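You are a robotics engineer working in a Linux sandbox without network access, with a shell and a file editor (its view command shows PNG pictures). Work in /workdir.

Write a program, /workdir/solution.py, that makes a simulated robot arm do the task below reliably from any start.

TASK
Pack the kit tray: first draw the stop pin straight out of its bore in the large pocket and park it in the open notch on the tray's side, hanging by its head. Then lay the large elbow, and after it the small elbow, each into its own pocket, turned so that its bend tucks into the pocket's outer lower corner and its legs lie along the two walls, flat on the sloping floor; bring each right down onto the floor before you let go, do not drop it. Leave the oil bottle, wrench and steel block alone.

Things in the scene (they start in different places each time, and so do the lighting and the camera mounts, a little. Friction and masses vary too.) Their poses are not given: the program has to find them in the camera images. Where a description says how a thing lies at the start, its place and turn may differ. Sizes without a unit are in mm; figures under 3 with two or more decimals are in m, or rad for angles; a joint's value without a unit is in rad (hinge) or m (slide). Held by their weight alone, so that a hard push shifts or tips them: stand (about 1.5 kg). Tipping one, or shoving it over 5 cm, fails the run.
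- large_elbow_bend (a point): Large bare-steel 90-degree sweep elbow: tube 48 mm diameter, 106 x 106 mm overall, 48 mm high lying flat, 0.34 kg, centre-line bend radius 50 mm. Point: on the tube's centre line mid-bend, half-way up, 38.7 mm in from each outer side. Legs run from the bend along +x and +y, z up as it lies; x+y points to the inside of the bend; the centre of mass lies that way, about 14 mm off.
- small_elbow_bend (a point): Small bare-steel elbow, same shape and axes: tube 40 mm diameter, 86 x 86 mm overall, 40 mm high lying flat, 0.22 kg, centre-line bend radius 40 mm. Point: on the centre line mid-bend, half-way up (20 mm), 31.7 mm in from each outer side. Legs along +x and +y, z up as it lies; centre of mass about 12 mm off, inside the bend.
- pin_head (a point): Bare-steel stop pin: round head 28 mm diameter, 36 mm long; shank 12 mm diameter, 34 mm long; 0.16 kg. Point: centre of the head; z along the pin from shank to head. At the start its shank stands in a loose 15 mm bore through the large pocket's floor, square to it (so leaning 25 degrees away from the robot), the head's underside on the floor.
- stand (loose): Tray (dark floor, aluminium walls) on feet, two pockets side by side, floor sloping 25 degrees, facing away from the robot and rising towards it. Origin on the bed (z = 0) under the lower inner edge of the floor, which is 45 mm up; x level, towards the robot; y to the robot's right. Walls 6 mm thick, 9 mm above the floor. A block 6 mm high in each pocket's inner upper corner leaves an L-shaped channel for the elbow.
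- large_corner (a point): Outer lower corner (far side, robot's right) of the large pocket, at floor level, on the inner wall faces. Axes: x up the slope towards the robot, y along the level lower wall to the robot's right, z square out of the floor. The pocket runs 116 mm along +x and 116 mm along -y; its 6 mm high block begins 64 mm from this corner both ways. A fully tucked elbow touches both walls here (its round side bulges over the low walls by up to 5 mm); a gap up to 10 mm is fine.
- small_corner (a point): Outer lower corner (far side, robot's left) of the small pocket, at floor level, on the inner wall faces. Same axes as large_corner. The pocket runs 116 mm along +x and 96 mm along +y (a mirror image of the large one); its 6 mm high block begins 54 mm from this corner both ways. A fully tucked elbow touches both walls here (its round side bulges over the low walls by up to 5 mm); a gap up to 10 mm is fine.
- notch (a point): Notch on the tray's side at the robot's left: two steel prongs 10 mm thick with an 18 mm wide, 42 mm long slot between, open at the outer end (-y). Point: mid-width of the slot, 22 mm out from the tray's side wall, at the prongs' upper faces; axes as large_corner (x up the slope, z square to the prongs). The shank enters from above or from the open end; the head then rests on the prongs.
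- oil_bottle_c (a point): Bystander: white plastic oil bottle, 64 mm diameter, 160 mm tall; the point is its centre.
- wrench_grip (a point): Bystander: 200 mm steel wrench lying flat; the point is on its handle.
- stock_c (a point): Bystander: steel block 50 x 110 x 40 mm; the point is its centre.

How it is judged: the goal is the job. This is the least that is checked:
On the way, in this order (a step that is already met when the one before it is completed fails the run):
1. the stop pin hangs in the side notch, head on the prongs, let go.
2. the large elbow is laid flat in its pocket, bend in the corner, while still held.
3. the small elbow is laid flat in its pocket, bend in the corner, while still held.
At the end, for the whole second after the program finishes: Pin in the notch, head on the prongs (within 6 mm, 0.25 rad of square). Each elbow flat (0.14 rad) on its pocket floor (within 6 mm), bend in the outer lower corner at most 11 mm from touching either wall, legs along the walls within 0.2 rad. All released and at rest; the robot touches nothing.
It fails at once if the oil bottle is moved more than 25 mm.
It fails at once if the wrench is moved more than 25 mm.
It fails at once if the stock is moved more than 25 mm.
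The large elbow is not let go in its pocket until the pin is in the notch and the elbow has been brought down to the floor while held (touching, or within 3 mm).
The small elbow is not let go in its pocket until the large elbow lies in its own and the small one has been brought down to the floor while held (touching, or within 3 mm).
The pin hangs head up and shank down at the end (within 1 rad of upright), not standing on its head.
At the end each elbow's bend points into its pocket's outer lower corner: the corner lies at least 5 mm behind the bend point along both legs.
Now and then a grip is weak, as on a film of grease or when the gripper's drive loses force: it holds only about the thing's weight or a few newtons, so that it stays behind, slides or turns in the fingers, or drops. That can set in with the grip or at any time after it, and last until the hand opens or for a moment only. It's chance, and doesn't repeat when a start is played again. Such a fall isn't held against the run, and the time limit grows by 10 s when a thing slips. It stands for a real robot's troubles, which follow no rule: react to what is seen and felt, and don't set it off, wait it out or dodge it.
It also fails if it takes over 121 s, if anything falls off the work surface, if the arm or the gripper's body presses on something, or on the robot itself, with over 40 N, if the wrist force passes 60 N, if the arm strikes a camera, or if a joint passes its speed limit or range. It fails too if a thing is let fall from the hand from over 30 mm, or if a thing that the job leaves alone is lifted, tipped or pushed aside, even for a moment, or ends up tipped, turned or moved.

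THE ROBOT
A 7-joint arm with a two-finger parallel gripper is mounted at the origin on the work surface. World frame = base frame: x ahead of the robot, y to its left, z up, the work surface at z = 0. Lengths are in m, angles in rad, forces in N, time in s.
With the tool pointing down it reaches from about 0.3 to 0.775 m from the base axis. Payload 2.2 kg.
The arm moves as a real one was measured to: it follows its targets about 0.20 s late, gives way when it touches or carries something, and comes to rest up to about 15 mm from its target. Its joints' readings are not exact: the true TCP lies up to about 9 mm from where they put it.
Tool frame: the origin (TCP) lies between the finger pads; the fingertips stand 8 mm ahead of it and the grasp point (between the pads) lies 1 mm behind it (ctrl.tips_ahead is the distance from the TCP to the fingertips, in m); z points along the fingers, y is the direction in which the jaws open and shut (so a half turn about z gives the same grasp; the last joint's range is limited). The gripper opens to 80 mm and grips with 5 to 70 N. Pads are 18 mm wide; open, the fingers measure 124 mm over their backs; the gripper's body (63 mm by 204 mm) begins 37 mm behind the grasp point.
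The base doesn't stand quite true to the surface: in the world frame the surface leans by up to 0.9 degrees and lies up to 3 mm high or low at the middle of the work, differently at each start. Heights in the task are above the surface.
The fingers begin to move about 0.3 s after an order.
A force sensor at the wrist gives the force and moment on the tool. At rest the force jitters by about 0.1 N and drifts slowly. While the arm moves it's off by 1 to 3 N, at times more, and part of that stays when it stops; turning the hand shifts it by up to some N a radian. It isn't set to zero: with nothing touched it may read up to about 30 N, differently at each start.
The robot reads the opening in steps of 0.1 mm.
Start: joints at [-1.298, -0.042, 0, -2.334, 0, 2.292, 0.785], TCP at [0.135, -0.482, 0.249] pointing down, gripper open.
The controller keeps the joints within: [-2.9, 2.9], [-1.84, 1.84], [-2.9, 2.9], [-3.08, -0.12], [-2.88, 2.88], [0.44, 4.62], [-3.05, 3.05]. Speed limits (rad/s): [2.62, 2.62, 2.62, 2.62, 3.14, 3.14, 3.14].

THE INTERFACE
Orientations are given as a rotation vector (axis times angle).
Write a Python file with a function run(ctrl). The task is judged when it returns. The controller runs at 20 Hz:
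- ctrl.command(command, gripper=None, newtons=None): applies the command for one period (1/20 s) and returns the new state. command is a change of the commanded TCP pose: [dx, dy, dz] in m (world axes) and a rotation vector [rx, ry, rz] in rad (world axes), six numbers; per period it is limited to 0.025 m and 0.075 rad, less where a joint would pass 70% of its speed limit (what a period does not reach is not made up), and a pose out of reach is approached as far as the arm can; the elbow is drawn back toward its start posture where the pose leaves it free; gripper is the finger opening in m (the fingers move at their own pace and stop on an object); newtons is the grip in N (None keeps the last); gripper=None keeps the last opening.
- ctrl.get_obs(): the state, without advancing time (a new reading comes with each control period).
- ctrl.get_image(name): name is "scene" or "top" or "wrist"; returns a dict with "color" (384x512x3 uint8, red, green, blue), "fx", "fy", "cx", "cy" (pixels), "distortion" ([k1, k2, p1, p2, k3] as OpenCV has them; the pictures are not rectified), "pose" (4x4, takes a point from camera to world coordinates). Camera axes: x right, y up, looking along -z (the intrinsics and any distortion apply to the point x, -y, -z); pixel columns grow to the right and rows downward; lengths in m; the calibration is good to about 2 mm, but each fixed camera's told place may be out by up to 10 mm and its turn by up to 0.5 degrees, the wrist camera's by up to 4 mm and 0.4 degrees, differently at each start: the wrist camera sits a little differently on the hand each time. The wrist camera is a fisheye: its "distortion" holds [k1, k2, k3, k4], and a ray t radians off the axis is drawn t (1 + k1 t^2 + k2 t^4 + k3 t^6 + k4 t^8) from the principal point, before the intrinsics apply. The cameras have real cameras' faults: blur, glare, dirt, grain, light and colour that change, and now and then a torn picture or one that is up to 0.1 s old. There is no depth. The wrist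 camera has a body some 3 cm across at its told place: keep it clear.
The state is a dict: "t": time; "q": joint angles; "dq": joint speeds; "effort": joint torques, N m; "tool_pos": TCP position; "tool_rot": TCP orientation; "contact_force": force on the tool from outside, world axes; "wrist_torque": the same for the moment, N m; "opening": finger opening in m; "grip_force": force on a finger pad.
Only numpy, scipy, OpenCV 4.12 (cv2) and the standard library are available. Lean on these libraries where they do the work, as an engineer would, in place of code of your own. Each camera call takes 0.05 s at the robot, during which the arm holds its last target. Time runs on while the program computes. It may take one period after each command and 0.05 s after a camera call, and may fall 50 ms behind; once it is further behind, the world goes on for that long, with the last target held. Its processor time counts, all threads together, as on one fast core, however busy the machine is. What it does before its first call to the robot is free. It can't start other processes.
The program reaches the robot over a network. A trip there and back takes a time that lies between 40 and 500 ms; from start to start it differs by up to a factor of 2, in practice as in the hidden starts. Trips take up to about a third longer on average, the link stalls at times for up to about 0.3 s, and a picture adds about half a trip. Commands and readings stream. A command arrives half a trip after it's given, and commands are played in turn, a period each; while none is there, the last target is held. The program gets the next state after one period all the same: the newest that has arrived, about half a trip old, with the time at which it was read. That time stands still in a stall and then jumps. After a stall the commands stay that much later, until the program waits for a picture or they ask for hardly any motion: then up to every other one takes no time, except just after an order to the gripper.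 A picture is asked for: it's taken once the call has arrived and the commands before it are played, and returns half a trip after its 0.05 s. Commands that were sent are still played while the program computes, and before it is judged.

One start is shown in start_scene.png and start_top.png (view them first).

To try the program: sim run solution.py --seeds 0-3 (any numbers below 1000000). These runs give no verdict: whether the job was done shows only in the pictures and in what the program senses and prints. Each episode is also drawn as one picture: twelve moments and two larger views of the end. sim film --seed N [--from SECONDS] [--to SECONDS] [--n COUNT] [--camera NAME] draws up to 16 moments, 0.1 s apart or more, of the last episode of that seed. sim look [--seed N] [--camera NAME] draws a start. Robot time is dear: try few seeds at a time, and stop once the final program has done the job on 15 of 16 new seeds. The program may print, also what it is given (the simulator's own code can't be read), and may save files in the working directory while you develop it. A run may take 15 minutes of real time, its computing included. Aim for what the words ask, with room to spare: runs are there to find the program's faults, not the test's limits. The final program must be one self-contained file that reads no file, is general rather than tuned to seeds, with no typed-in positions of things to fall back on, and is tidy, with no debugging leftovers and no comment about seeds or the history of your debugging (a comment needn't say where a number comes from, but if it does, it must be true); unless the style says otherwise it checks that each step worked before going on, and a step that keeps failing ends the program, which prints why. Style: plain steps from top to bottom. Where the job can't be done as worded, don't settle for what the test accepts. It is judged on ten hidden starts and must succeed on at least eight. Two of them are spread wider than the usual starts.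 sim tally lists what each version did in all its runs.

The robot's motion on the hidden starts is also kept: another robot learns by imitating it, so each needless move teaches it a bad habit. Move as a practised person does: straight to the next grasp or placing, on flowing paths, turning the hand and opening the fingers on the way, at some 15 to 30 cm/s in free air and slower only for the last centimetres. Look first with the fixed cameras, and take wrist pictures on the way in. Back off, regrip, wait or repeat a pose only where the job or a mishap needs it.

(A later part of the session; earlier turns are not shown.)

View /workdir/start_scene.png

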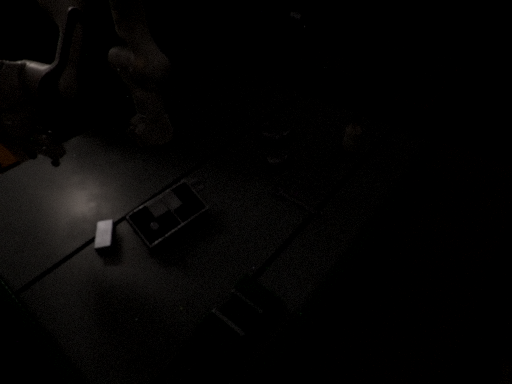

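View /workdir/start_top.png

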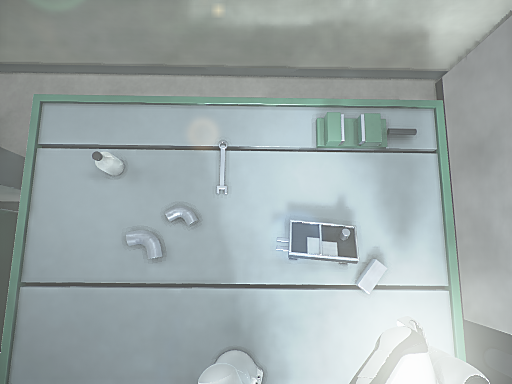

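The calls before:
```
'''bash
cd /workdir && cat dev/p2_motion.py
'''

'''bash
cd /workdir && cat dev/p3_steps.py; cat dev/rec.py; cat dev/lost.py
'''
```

```text


# ---------------------------------------------------------------- moving the arm
# Paths are made in six coordinates: position, tilt of the hand (x, y) and yaw. The yaw is
# counted the way the last joint turns, so that a path never runs through that joint's stop.

PERIOD = 0.05
METRIC = np.array([1, 1, 1, 0.22, 0.22, 0.22])  # turns count as lengths at this radius
TRAVEL_SPEED, NEAR_SPEED, TOUCH_SPEED, ACCELERATION = 0.28, 0.14, 0.026, 0.55
LAST_JOINT_LIMIT, WRIST_REACH = 2.7, 0.703

# The arm's links (length, twist, offset), and a model of how it yields, matched to recorded motion:
# springs and dampers at the joints and at the flange, and dry friction in the joints.
LINKS = [frame(a * X, twist * DEG * X) @ frame(d * Z) for a, twist, d in
         [(0, 0, 0.333), (0, -90, 0), (0, 90, 0.316), (0.0825, 90, 0), (-0.0825, -90, 0.384), (0, 90, 0), (0.088, 90, 0)]]
JOINT_SPRING, FLANGE_SPRING = np.diag([40, 30, 50, 25, 35, 25, 10]), np.diag([400, 400, 400, 15, 15, 15])
JOINT_DAMPER, FLANGE_DAMPER = np.diag([4, 6, 5, 5, 3, 2, 1]), np.diag([37, 37, 37, 2, 2, 2])
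FRICTION = np.array([0.45, 1.15, 0.25, 0.8, 1.0, 0.5, 0.4])


def twist(to, start):
    return np.r_[to[:3, 3] - start[:3, 3], turn_of(to @ inv(start))]


def lead(joints, error, velocity, load):
    """How far to command beyond the wanted pose to make up for friction, uneven drag and a load."""
    link, axes, origins = np.eye(4), [], []
    for fixed, angle in zip(LINKS, joints):
        link = link @ fixed @ frame(turn=angle * Z)
        axes.append(link[:3, 2])
        origins.append(link[:3, 3])
    flange, tool = (np.c_[np.cross(axes, apply(link, ahead * Z) - origins), axes].T for ahead in (0.107, 0.21))
    to_joints = np.linalg.pinv(tool, rcond=0.01)
    rates = to_joints @ velocity
    torque = (FRICTION * np.tanh(to_joints @ error / 0.008 + rates / 0.02) + load * tool[2]
              + (flange.T @ FLANGE_DAMPER @ flange + JOINT_DAMPER) @ rates)
    return tool @ np.linalg.solve(flange.T @ FLANGE_SPRING @ flange + JOINT_SPRING, torque) - 0.15 * velocity


def coordinates(pose):
    back = -pose[:3, 2]
    tilt = np.cross(Z, back) / np.sinc(np.arccos(min(back[2], 1)) / np.pi)
    level = frame(turn=-tilt) @ pose
    middle = np.arctan2(pose[1, 3], pose[0, 3]) + np.pi / 4
    return np.r_[pose[:3, 3], tilt[:2], middle + wrap(np.arctan2(level[1, 0], level[0, 0]) - middle)]


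def pose_at(point):
    return frame(point[:3], (*point[3:5], 0)) @ frame(turn=point[5] * Z) @ POINT_DOWN


def reachable(pose):
    """Whether the last joint is in range, the wrist within reach, and the hand's body off the table."""
    point, axis = coordinates(pose), pose[:3, 2]
    flange = pose[:3, 3] - 0.21 * axis - 0.333 * Z
    wrist = flange - 0.088 * unit(flange - (flange @ axis) * axis)
    last_joint = np.arctan2(point[1], point[0]) + np.pi / 4 - point[5]
    lowest = pose[2, 3] + (hand_boxes(0)[4:] * pose[2, :3]).min(axis=1).sum(axis=1).min()
    return abs(last_joint) < LAST_JOINT_LIMIT and 0.22 < np.linalg.norm(wrist) < WRIST_REACH and lowest > 15 * MM


def curve(points, count=200):
    """A smooth path that leaves along the first leg of the points and arrives along the last."""
    degree = min(2, len(points) - 1)
    knots = np.r_[np.zeros(degree), np.linspace(0, 1, len(points) - degree + 1), np.ones(degree)]
    return BSpline(knots, np.array(points), degree)(np.linspace(0, 1, count))


class Arm:
    """Streams paths to the robot, making up for the offset at which it follows them."""

    def __init__(self, ctrl):
        self.ctrl, self.state = ctrl, ctrl.get_obs()
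        self.sent = self.tool
        self.goal, self.speed = coordinates(self.sent), 0.0
        self.trim, self.lead = np.zeros(6), np.zeros(6)
        self.trail = deque([self.goal] * 30, maxlen=30)
        self.readings = deque([self.state] * 5, maxlen=5)
        self.lag = 10  # periods from a command to the reading that shows it
        self.jaws, self.grip, self.held = self.opening, 40, None
        self.told_mount, self.mount = None, None

    @property
    def tool(self):
        return frame(self.state["tool_pos"], self.state["tool_rot"])

    @property
    def opening(self):
        return self.state["opening"]

    @property
    def force(self):
        return np.mean([reading["contact_force"] for reading in self.readings][-3:], axis=0)

    def is_still(self, speed):
        first = self.readings[0]
        span = self.state["t"] - first["t"]
        return span > 0.12 and np.linalg.norm(self.state["tool_pos"] - first["tool_pos"]) < speed * span

    def offset_from(self, points):
        offset = coordinates(self.tool) - points
        offset[..., 5] = wrap(offset[..., 5])
        return offset

    def step(self, goal, trimming=True):
        """Command one period."""
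        wanted = pose_at(goal)
        velocity = twist(wanted, pose_at(self.goal)) / PERIOD
        self.goal = goal
        self.trail.append(goal)
        recent = np.array(self.trail)[-self.lag - 5:]
        if np.linalg.norm((recent[-1] - recent[0]) * METRIC) > NEAR_SPEED * len(recent) * PERIOD:
            self.trim = 0.95 * self.trim
        elif trimming:  # take out what error is left across the recent path
            offsets = self.offset_from(curve(recent, 60)) * METRIC
            error = np.clip(offsets[np.linalg.norm(offsets, axis=1).argmin()], -4 * MM, 4 * MM)
            self.trim = np.clip(self.trim * METRIC - 0.04 * error, -12 * MM, 12 * MM) / METRIC
        load = self.held.weight if self.held else 0
        self.lead += 0.6 * (lead(self.state["q"], twist(wanted, self.tool), velocity, load) - self.lead)
        target = pose_at(goal + self.trim)
        target = frame(target[:3, 3] + self.lead[:3], self.lead[3:]) @ shifted(target, -target[:3, 3])
        change = twist(target, self.sent)
        change /= max(1, np.linalg.norm(change[:3]) / 0.024, np.linalg.norm(change[3:]) / 0.073)
        self.state = self.ctrl.command(change, gripper=self.jaws, newtons=self.grip)
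        self.sent = frame(self.sent[:3, 3] + change[:3], change[3:]) @ shifted(self.sent, -self.sent[:3, 3])
        self.readings.append(self.state)

    def check_grip(self):
        """If the jaws have shut on nothing, brake and report the loss."""
        if self.held and self.opening < 2 * self.held.radius - 7 * MM:
            thing, self.held, place = self.held, None, self.state["tool_pos"]
            stride = self.trail[-1] - self.trail[-2]
            for share in np.linspace(0.8, 0.2, 4):
                self.step(self.goal + share * stride)
            self.speed = 0.0
            raise Mishap(f"the {thing.name} slipped from the fingers", place)

    def move(self, poses, speed=TRAVEL_SPEED, end_speed=0.0, stop=None):
        """Follow a smooth path guided by the poses; returns False if stop() cut it short."""
        path = curve([self.goal] + [coordinates(pose) for pose in poses])
        lengths = np.r_[0, np.cumsum(np.linalg.norm(np.diff(path, axis=0) * METRIC, axis=1))]
        done = 0.0
        while done < lengths[-1]:
            if stop and stop():
                self.speed = 0.0
                return False
            left = lengths[-1] - done
            braking = min(np.sqrt(end_speed ** 2 + 1.4 * ACCELERATION * left), max(end_speed, 0.015) + 4.5 * left)
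            self.speed = min(speed, braking, self.speed + ACCELERATION * PERIOD)
            done += self.speed * PERIOD
            self.step(np.array([np.interp(done, lengths, column) for column in path.T]))
            self.check_grip()
        self.speed = end_speed
        return True

    def wait(self, seconds, until=None, trimming=True):
        """Stay; returns True as soon as until() holds."""
        self.speed = 0.0
        for _ in range(round(seconds / PERIOD)):
            if until and until():
                return True
            self.step(self.goal, trimming)
            self.check_grip()
        return False

    def ease_off(self):
        """Take back the part of the command that something has kept the arm from following."""
        start, offset = self.goal, self.offset_from(self.goal) * (1, 1, 1, 0, 0, 0)
        for share in (0.3, 0.6, 0.85):
            self.step(start + share * offset, trimming=False)

    def close_on(self, thing):
        """Shut the jaws; the thing is held if they stop at its width."""
        self.jaws, self.grip, start = 0.0, thing.grip, self.opening

        def stopped():
            first = self.readings[-3]
            return (self.opening < start - 2 * MM and self.state["t"] - first["t"] > 0.08
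                    and first["opening"] - self.opening < 0.3 * MM)

        self.wait(2.5, stopped, trimming=False)
        if abs(self.opening - 2 * thing.radius) > 4.5 * MM:
            width = self.opening
            self.open_to(start)
            raise Mishap(f"the jaws shut to {width / MM:.0f} mm, which is not the {thing.name}", self.state["tool_pos"])
        self.held = thing

    def open_to(self, opening):
        """Open the jaws, easing off any pressure while they start to move."""
        self.jaws, self.held = opening, None
        self.ease_off()
        self.wait(0.3, trimming=False)

    def picture(self, camera):
        before = self.state["t"]
        view = View(self.ctrl.get_image(camera), fisheye=camera == "wrist")
        self.state = self.ctrl.get_obs()
        self.trail.extend([self.goal] * min(30, round((self.state["t"] - before) / PERIOD)))
        self.readings.extend([self.state] * 5)
        return view

    def calibrate(self):
        """At rest: time the link, and find where the wrist camera sits from its view of the pads."""
        for _ in range(3):
            before = self.state["t"]
            view = self.picture("wrist")
            trip = (self.state["t"] - before - PERIOD) / 1.5
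            pads = pad_outline(self.opening)
            freedoms = slides(*6 * MM * np.eye(3))
            seen = fit(view, lambda eye: pads, self.tool, freedoms)[0]
            seen, quality = polish(view, lambda eye: pads, seen, freedoms)
            if quality > 0.8:
                self.lag = int(np.clip(round((trip + 0.22) / PERIOD), 6, 18))
                self.told_mount, self.mount = inv(self.tool) @ view.pose, inv(seen) @ view.pose
                return
        raise Failure("the wrist camera does not show the finger pads")

    def look(self):
        """A wrist picture with the camera's place corrected and the hand masked."""
        self.wait(0.15)
        view = self.picture("wrist")
        tool = view.pose @ inv(self.told_mount)
        view.pose = tool @ self.mount
        view.hide_hand(tool, self.opening)
        return view


# ---------------------------------------------------------------- planning round the other things

def clearance(tools, opening, obstacles, carried=None):
    """Smallest gap to the obstacles at each tool pose; carried is a solid in the tool frame."""
    boxes, back = hand_boxes(opening), inv(np.array(tools))
    local = obstacles[:, :3] @ back[:, :3, :3].transpose(0, 2, 1) + back[:, None, :3, 3]
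    outside = np.maximum(np.maximum(boxes[:, 0] - local[:, :, None], local[:, :, None] - boxes[:, 1]), 0)
    gaps = np.linalg.norm(outside, axis=3).min(axis=2)
    if carried is not None:
        to_carried = (cdist(local.reshape(-1, 3), carried[:, :3]) - carried[:, 3]).min(axis=1)
        gaps = np.minimum(gaps, to_carried.reshape(gaps.shape))
    return (gaps - obstacles[:, 3]).min(axis=1)


def at_height(pose, height):
    """The pose raised to at least this height, and drawn in towards the base if that is out of reach."""
    pose = shifted(pose, max(0, height - pose[2, 3]) * Z)
    for _ in range(12):
        if reachable(pose):
            break
        pose = shifted(pose, -5 * MM * unit(pose[:3, 3] * (1, 1, 0)))
    return pose


def route(arm, target, obstacles, rise=0.0, carried=None):
    """Guide poses for the lowest arc to the target that clears the obstacles, starting with a rise."""
    start, best = pose_at(arm.goal), None
    opening = max(arm.jaws, arm.opening)
    for first, last in sorted(product(np.arange(5) * 35 * MM, repeat=2), key=sum):
        poses = []
        if rise + first:
            top = max(start[2, 3] + rise, target[2, 3] - 50 * MM) + first
            poses += [shifted(start, (rise + first) / 3 * Z), at_height(start, top)]
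        if last or rise:
            poses += [at_height(target, target[2, 3] + last + rise / 2)]
        poses += [target]
        path = curve([arm.goal] + [coordinates(pose) for pose in poses], 30)
        gaps = clearance([pose_at(point) for point in path], opening, obstacles, carried)
        from_ends = np.linalg.norm((path[:, None] - path[[0, -1]]) * METRIC, axis=2)
        needed = np.minimum((gaps[[0, -1]] - 4 * MM + 0.1 * from_ends).min(axis=1), 25 * MM)
        spare = (gaps - needed).min()
        if spare >= 0:
            return poses
        if best is None or spare > best[0] + 2 * MM:
            best = spare, poses
    return best[1]


HOVER, PIN_LIFT, SEAT_HOVER = 65 * MM, 50 * MM, 45 * MM
JAW_ROOM, RELEASE_ROOM = 22 * MM, 12 * MM


def plan_hold(arm, scene, thing):
    """The simplest hold and seat that are in reach and leave room for the hand at both ends."""
    pose, obstacles, normal = scene.poses[thing], scene.obstacles(thing), scene.tray[:3, 2]
    room = 2 * MM if scene.on_tray(pose) else 14 * MM  # places on the tray are known more closely
    best_cost, best = np.inf, None
    for cost, hold, seat in OPTIONS[thing]:
        if cost > best_cost:
            break
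        pick, place = pose @ hold, scene.tray @ seat @ hold
        if thing is PIN:
            lifted = [shifted(pick, PIN_LIFT * (normal if scene.pin_stands() else Z)), shifted(place, PIN_LIFT * normal)]
        else:
            lifted = [shifted(pick, SEAT_HOVER * Z), shifted(place, SEAT_HOVER * Z)]
        if not all(map(reachable, [pick, place] + lifted)):
            continue
        cost += 0.15 * np.abs(np.diff([arm.goal[5], coordinates(pick)[5], coordinates(place)[5]])).sum()
        at_pick = clearance([pick, shifted(pick, 25 * MM * Z), lifted[0]], 2 * thing.radius + JAW_ROOM, obstacles).min()
        at_place = clearance([place], 2 * thing.radius + RELEASE_ROOM, obstacles).min()
        cost += 250 * (max(0, room - at_pick) + max(0, 2 * MM - at_place))
        if cost < best_cost:
            best_cost, best = cost, (hold, seat)
    if best is None:
        raise Failure(f"the {thing.name} or its place in the tray is out of reach")
    return best


OPTIONS = {thing: sorted(((a + b, hold, seat) for (a, hold), (b, seat) in product(thing.holds(), thing.seats())),
                         key=lambda option: option[0]) for thing in (PIN, LARGE, SMALL)}
```

```text


# ---------------------------------------------------------------- keeping track of where things are

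SEEN = 0.4  # least score of an outline that is on the thing


class Scene:
    """The poses of the tray, the bottle and the three things to be moved, as last seen."""

    def __init__(self, arm):
        for _ in range(3):
            view = arm.picture("top")
            self.tray, tray_score = find_tray(view)
            middle = apply(self.tray, TRAY_MIDDLE)
            self.bottle, bottle_score = find_bottle(view, near((0, 0), 0.95) & ~near(middle, 0.14))
            free = near((0, 0), 0.82) & ~near(middle, 0.12) & ~near(self.bottle[:2, 3], 0.05)
            self.poses, elbow_score = find_elbows(view, free)
            self.poses[PIN], self.surveyed_middle, self.matched = self.tray @ frame(BORE), middle, False
            print('survey %.2f %.2f %.2f' % (tray_score, bottle_score, elbow_score))  # DEV
            if tray_score > 0.85 and bottle_score > 0.35 and elbow_score > 0.85:
                return
        raise Failure("the top camera does not show the tray, the bottle and both elbows")

    def obstacles(self, leaving_out=None):
        return np.vstack([placed(TRAY_SOLID, self.tray), placed(BOTTLE_SOLID, self.bottle)]
                         + [placed(thing.solid, pose) for thing, pose in self.poses.items() if thing is not leaving_out])

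    def on_tray(self, pose):
        x, y, z = apply(inv(self.tray), pose[:3, 3]) / MM
        return -10 < x < 126 and -270 < y < 10 and z > -10

    def pin_stands(self):
        return self.poses[PIN][:3, 2] @ self.tray[:3, 2] > 0.9

    def measure_tray(self, view):
        """Refit the tray, and with it what lies on it, in a wrist picture."""
        if self.matched:
            freedoms = slides(*8 * MM * np.eye(3))
        else:
            freedoms = slides(30 * MM * X, 30 * MM * Y, 20 * MM * Z) + turns(TRAY_MIDDLE, 3 * DEG * Z)
        tray = fit(view, tray_outline, self.tray, freedoms)[0]
        tray, quality = polish(view, tray_outline, tray, slides(*6 * MM * np.eye(3)) + turns(TRAY_MIDDLE, *1.5 * DEG * np.eye(3)))
        print('  tray %.2f' % quality, (apply(inv(self.tray) @ tray, TRAY_MIDDLE) - TRAY_MIDDLE) / MM, turn_of(inv(self.tray) @ tray) / DEG)  # DEV
        if quality < 0.7:
            return False
        self.poses = {thing: tray @ inv(self.tray) @ pose if self.on_tray(pose) else pose for thing, pose in self.poses.items()}
        self.tray, self.matched = tray, True
        return True

    @property
    def survey_error(self):
        """How far the arm finds the tray from where the top camera put it."""
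        return apply(self.tray, TRAY_MIDDLE) - self.surveyed_middle

    def correct_survey(self):
        self.bottle = shifted(self.bottle, self.survey_error)
        for elbow in (LARGE, SMALL):
            self.poses[elbow] = shifted(self.poses[elbow], self.survey_error)

    def search(self, view, thing, place):
        """The best pose for a lost thing round this place, on the table or on the tray, and its score."""
        for other, pose in self.poses.items():
            if other is not thing:
                view.hide_solid(placed(other.solid, pose))
        middle, normal = apply(self.tray, TRAY_MIDDLE), self.tray[:3, 2]
        floor = frame(middle, unit(np.cross(Z, normal)) * np.arccos(normal[2])) @ frame(-middle * (1, 1, 0))
        found = []
        for plane, tilted in ((frame(self.survey_error[2] * Z), False), (floor, True)):
            cues = tube_cues(plane_map(view, plane @ frame(thing.radius * Z)))
            points = apply(plane, np.dstack([MAP_POINTS, np.full(MAP_SHAPE, thing.radius)]))
            x, y, _ = np.moveaxis(apply(inv(self.tray), points) - TRAY_MIDDLE, 2, 0)
            allowed = ((np.abs(x) < 64 * MM) & (np.abs(y) < 120 * MM)) == tilted
            allowed &= near(place, 0.3) & view.sees(view.project(points))
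            for likeness, spot, yaw in FINDERS[thing].find(cues, allowed, 4):
                for turn in (0, np.pi) if thing is PIN else (0,):
                    pose, score = fit_lying(view, thing, plane @ frame((*spot, 0), (yaw + turn) * Z) @ thing.lying, tilted)
                    found.append((score + 0.15 * (max(likeness, 0) - 1), pose))
                    print('   cand', tilted, spot / MM, '%.2f %.2f' % (likeness, score))  # DEV
        if thing is PIN:
            for hole, reach in ((BORE, 3 * MM), (NOTCH, 10 * MM)):
                pose, score = fit(view, PIN.head_outline, self.tray @ frame(hole), slides(4 * MM * X, reach * Y))
                found.append((score, pose))
                print('   hole %.2f' % score)  # DEV
        score, pose = max(found, key=lambda result: result[0])
        return pose, score


def look_at_tray(arm, scene, hold=None):
    """A wrist picture in which the tray has been measured."""
    for _ in range(3):
        view = arm.look()
        hand_only = view.hidden.copy()
        for thing, pose in scene.poses.items():
            if thing is arm.held:
                view.hide_solid(placed(thing.solid, view.tool @ inv(hold)))
            elif scene.matched and scene.on_tray(pose):
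                view.hide_solid(placed(thing.solid, pose))
        if scene.measure_tray(view):
            view.hidden = hand_only
            return view
    raise Failure("the wrist camera does not show the tray")


def measure_hold(view, thing, hold):
    """The tool's pose in the held thing's frame as the picture shows it, in case it has slid or turned."""
    (pose, score), (slipped, slipped_score) = (fit(view, thing.outline, view.tool @ inv(hold), freedoms)
                                               for freedoms in thing.play(hold))
    print('  held %.2f %.2f' % (score, slipped_score), *[np.r_[D[:3, 3] / MM, turn_of(D) / DEG] for D in (hold @ inv(view.tool) @ pose, hold @ inv(view.tool) @ slipped)])  # DEV
    if slipped_score > score + 0.1:
        pose, score = slipped, slipped_score
    return inv(pose) @ view.tool if score > 0.48 else hold


def find_again(arm, scene, thing, place):
    """After a mishap: rise over the place and look for the thing, from higher up if need be."""
    for height, turn in ((0.2, 0), (0.28, np.pi / 2), (0.28, np.pi / 2)):
        yaw = arm.goal[5] + turn * np.sign(np.arctan2(place[1], place[0]) + np.pi / 4 - arm.goal[5])
        lookout = frame(place * (1, 1, 0), yaw * Z) @ POINT_DOWN
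        arm.jaws = 0.08
        arm.move(route(arm, at_height(lookout, height), scene.obstacles(thing), 40 * MM))
        view = arm.look()
        arm.ctrl.note(lost=thing.name, place=place, tray=scene.tray, sm=scene.surveyed_middle, poses={k.name: v for k, v in scene.poses.items()})  # DEV
        pose, score = scene.search(view, thing, place)
        print('  found %.2f' % score, pose[:3, 3] / MM, pose[:3, 2])  # DEV
        if score > 0.45:
            scene.poses[thing] = pose
            return
    raise Failure(f"the {thing.name} is nowhere to be seen")


# ---------------------------------------------------------------- picking up and setting down

def pick_up(arm, scene, thing):
    """Go over the thing, measure it and grip it; returns the hold and the seat it is bound for."""
    hold, seat = plan_hold(arm, scene, thing)
    standing = thing is PIN and scene.pin_stands()
    upward = scene.tray[:3, 2] if standing else Z
    arm.jaws = 2 * thing.radius + JAW_ROOM
    arm.move(route(arm, at_height(shifted(scene.poses[thing] @ hold, HOVER * upward), 0), scene.obstacles()))

    for _ in range(2):
        if standing:
            view = look_at_tray(arm, scene)
            pose, score = fit(view, PIN.head_outline, scene.poses[PIN], slides(3 * MM * X, 3 * MM * Y))
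        else:
            view = arm.look()
            pose, score = fit_lying(view, thing, scene.poses[thing], scene.on_tray(scene.poses[thing]))
        print(thing.name, '%.2f' % score, (pose[:3, 3] - scene.poses[thing][:3, 3]) / MM, 'hold', hold[:3, 3] / MM, hold[:3, 2])  # DEV
        if score > SEEN:
            break
    else:
        raise Mishap(f"the {thing.name} is not where it was seen", pose[:3, 3])
    scene.poses[thing], pick, rest = pose, pose @ hold, arm.force

    def bumped():
        return (arm.force - rest) @ upward > 6

    if not arm.move([shifted(pick, 38 * MM * upward), shifted(pick, 1.5 * MM * upward)], NEAR_SPEED, stop=bumped):
        arm.ease_off()
        raise Mishap(f"the fingers met something on the way down to the {thing.name}", pose[:3, 3])
    arm.close_on(thing)
    print('  grasp t=%.1f %.1f' % (arm.state['t'], arm.opening / MM), (inv(pick) @ arm.tool)[:3, 3] / MM)  # DEV
    return inv(pose) @ shifted(pick, upward * (twist(arm.tool, pick)[:3] @ upward)), seat


def touch_down(arm, place, upward):
    """Lower the held thing until it rests on something; returns how far above its place that is."""
    rest = arm.force

    def resting():
        push = (arm.force - rest) @ upward
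        blocked = (arm.state["tool_pos"] - arm.trail[-arm.lag][:3]) @ upward > 1.5 * MM
        return push > 7 or (push > 2 and blocked and arm.is_still(0.006))

    touched = (not arm.move([shifted(place, 28 * MM * upward), shifted(place, 4 * MM * upward)], NEAR_SPEED, TOUCH_SPEED, resting)
               or not arm.move([shifted(place, -10 * MM * upward)], TOUCH_SPEED, TOUCH_SPEED, resting)
               or arm.wait(arm.lag * PERIOD, resting, trimming=False)
               or not arm.move([shifted(place, -22 * MM * upward)], TOUCH_SPEED, TOUCH_SPEED, resting)
               or arm.wait(1.0, resting, trimming=False))
    print('  down t=%.1f' % arm.state['t'], touched, (inv(place) @ arm.tool)[:3, 3] / MM, turn_of(inv(place) @ arm.tool) / DEG, '%.1f N' % ((arm.force - rest) @ upward))  # DEV
    height = twist(arm.tool, place)[:3] @ upward
    if not touched and height < -16 * MM:
        raise Failure(f"the {arm.held.name} meets nothing where the tray should be")
    return height


# ---------------------------------------------------------------- the steps

def park_pin(arm, scene):
    # Grip the head, and draw the shank straight out of its bore.
    hold, seat = pick_up(arm, scene, PIN)
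    normal, pick = scene.tray[:3, 2], scene.poses[PIN] @ hold
    above = shifted(scene.tray @ seat @ hold, PIN_LIFT * normal)
    if scene.pin_stands():
        arm.move([shifted(pick, (PIN.shank + 2 * MM) * normal)], 0.08, 0.08)
        arm.move([at_height(shifted(pick, 64 * MM * normal), 0), shifted(above, 14 * MM * normal), above])
    else:
        arm.move(route(arm, above, scene.obstacles(PIN), 60 * MM, placed(PIN.solid, inv(hold))))

    # Lower the shank through the slot until the head rests on the prongs.
    for sideways in (0, 4 * MM, -4 * MM, 8 * MM):
        hold = measure_hold(look_at_tray(arm, scene, hold), PIN, hold)
        normal = scene.tray[:3, 2]
        place = scene.tray @ frame(sideways * X) @ seat @ hold
        arm.move([shifted(place, (PIN.shank + 7 * MM) * normal)], NEAR_SPEED)
        arm.wait(1.2, lambda: np.linalg.norm(np.cross(twist(place, arm.tool)[:3], normal)) < 1.8 * MM)
        if touch_down(arm, place, normal) < 12 * MM:
            break
        arm.move([shifted(place, PIN_LIFT * normal)], NEAR_SPEED)
    else:
        raise Failure("the stop pin's shank will not go into the notch")

    # Let go, rise, and see that it hangs there.
    arm.open_to(2 * PIN.radius + RELEASE_ROOM)
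    scene.poses[PIN] = scene.tray @ frame(NOTCH)
    arm.move([shifted(place, 45 * MM * normal)])
    for _ in range(2):
        view = look_at_tray(arm, scene)
        pose, score = fit(view, PIN.head_outline, scene.poses[PIN], slides(6 * MM * X, 6 * MM * Y))
        print('parked %.2f' % score, (apply(inv(scene.tray), pose[:3, 3]) - NOTCH) / MM)  # DEV
        if score > SEEN and abs(apply(inv(scene.tray), pose[:3, 3])[1] - NOTCH[1]) < 6 * MM:
            return
    raise Mishap("the stop pin does not hang in the middle of the notch", pose[:3, 3])


def lay_elbow(arm, scene, elbow):
    # Grip it across the tube and carry it over its pocket, turning it on the way.
    hold, seat = pick_up(arm, scene, elbow)
    above = shifted(scene.tray @ seat @ hold, SEAT_HOVER * Z)
    arm.move(route(arm, above, scene.obstacles(elbow), 50 * MM, placed(elbow.solid, inv(hold))))

    # Bring it down onto the floor. If it touches early it may hang askew: a light grip lets it settle.
    seen_hold = measure_hold(look_at_tray(arm, scene, hold), elbow, hold)
    normal, corner = scene.tray[:3, 2], scene.tray @ elbow.corner
    place = scene.tray @ seat @ (seen_hold if reachable(scene.tray @ seat @ seen_hold) else hold)
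    height = touch_down(arm, place, normal)
    if height > 4 * MM:
        arm.grip = 8
        arm.move([shifted(place, -7 * MM * normal)], TOUCH_SPEED)
        arm.wait(arm.lag * PERIOD + 0.2, trimming=False)
        height = twist(arm.tool, place)[:3] @ normal
        print('  settled', height / MM)  # DEV

    # Slide it along the floor into the corner, so that it cannot roll askew once it is let go.
    outward = -np.sign(scene.tray[:3, 1] @ (corner[:3, 0] + corner[:3, 1]))
    push = scene.tray[:3, :3] @ (-WALL_GAP - 3 * MM, outward * (WALL_GAP + 7 * MM), height - 7 * MM)
    arm.move([shifted(place, push)], 0.05)
    arm.wait(arm.lag * PERIOD - 0.15, trimming=False)
    print('  tucked', (inv(corner) @ arm.tool)[:3, 3] / MM - (inv(corner) @ place)[:3, 3] / MM)  # DEV

    # Let go, rise, and see that it lies there.
    arm.open_to(2 * elbow.radius + RELEASE_ROOM)
    scene.poses[elbow], start = scene.tray @ seat, pose_at(arm.goal)
    arm.move([shifted(start, 25 * MM * normal), at_height(place, place[2, 3] + HOVER)])
    for _ in range(2):
        view = look_at_tray(arm, scene)
        freedoms = slides(12 * MM * X, 12 * MM * Y, 3 * MM * Z) + turns(elbow.centre / 2, 15 * DEG * Z)
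        pose, score = fit(view, elbow.outline, scene.poses[elbow], freedoms)
        error = inv(scene.poses[elbow]) @ pose
        print('laid %.2f' % score, error[:3, 3] / MM, turn_of(error) / DEG)  # DEV
        if score > 0.46 and error[:2, 3].max() + WALL_GAP < 9 * MM and abs(turn_of(error)[2]) < 10 * DEG:
            break
    else:
        raise Mishap(f"the {elbow.name} does not lie in its corner", pose[:3, 3])
    if height > 6 * MM:
        raise Mishap(f"the {elbow.name} may not have been flat when it was let go", pose[:3, 3])


def see_through(arm, scene, thing):
    """Put one thing in its place, finding it again and starting over after a mishap."""
    for tries_left in (3, 2, 1, 0):
        try:
            return park_pin(arm, scene) if thing is PIN else lay_elbow(arm, scene, thing)
        except Mishap as mishap:
            print(f"{arm.state['t']:.1f} s: {mishap}")
            if not tries_left:
                raise Failure(f"the {thing.name} could not be placed in four tries") from mishap
            find_again(arm, scene, thing, mishap.place)


def run(ctrl):
    arm = Arm(ctrl)
    try:
        scene = Scene(arm)
        arm.calibrate()
        see_through(arm, scene, PIN)
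        scene.correct_survey()
        see_through(arm, scene, LARGE)
        see_through(arm, scene, SMALL)
        print("The tray is packed.")
    except Failure as failure:
        print(f"Stopped: {failure}.")


# ---- development recorder
import pickle as _pk, os as _os, sys as _sys, time as _time
_run = run
class _Rec:
    def __init__(s, c): s.c = c; s.log = []; s.pics = []; s.notes = []; s.arm = None; s.n = 0; s.drop = None
    def get_obs(s): return s.c.get_obs()
    def note(s, **k): s.notes.append((len(s.pics), k))
    def command(s, c, gripper=None, newtons=None):
        a = _sys._getframe(1).f_locals['self']; s.arm = a; g = gripper
        if _DROP:
            k = int(abs(s.pics[0][1]['pose'][:3, 3].sum()) * 1e7) % 100000; plan = s.__dict__.setdefault('plan', dict(zip((PIN, LARGE, SMALL), _DROP[k])))
            s.n = s.n + 1 if a.held else 0
            if a.held and plan.get(a.held) and s.n > plan[a.held] * 20: print('INJECT', a.held.name, a.goal[:3] * 1e3); s.drop = (len(s.log), 2 * a.held.radius); plan[a.held] = None
            if s.drop and gripper == 0: g = s.drop[1] + .008
            elif s.drop: s.drop = None
        o = s.c.command(c, gripper=g, newtons=newtons)
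        if s.drop and o['opening'] > s.drop[1] + .006: o = dict(o, opening=0.01)
        s.log.append((a.goal, a.trim, gripper, o, _sys._getframe(2).f_code.co_name + '<' + _sys._getframe(3).f_code.co_name)); return o
    def get_image(s, n):
        im = s.c.get_image(n); s.pics.append((n, im, s.c.get_obs(), len(s.log))); return im
_fit = fit; _fits = []; _r = None
def fit(view, outline, guess, freedoms):
    p, q = _fit(view, outline, guess, freedoms)
    _fits.append(dict(pic=len(_r.pics) - 1, who=_sys._getframe(1).f_code.co_name, cam=view.pose, guess=guess, pose=p, q=q, freedoms=freedoms, thing=getattr(getattr(outline, '__self__', None), 'name', ''), pts=apply(p, outline(apply(inv(p), view.pose[:3, 3]))[:, :3])))
    return p, q
_pol = polish
def polish(view, outline, guess, freedoms):
    p, q = _pol(view, outline, guess, freedoms); _fits[-1].update(pose=p, q=q, pts=apply(p, outline(Z)[:, :3])); return p, q
def run(ctrl):
    global _r
    _r = r = _Rec(ctrl); np.set_printoptions(precision=1, suppress=True, linewidth=200)
    try: _run(r)
    finally:
        key = '%05d' % (int(abs(r.pics[0][1]['pose'][:3, 3].sum()) * 1e7) % 100000)
        print('key', key)
        _pk.dump(dict(log=r.log, pics=r.pics, notes=r.notes, fits=_fits, told=r.arm and r.arm.told_mount, mount=r.arm and r.arm.mount), open(f'data/r{_VER}_{key}.pkl', 'wb'))
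import sys;sys.path.insert(0,'dev')
from show import *
tiles=[]
for f in sys.argv[1:]:
    d=load(f)
    for k,n in d['notes']:
        if 'lost' not in n: continue
        big=bright(d['pics'][k-1][1]['color']);cv2.putText(big,'%s %d %s'%(f[-9:-4],k-1,n['lost']),(5,20),0,.6,(0,255,255),2);tiles.append(big)
sheet(tiles,4)
```

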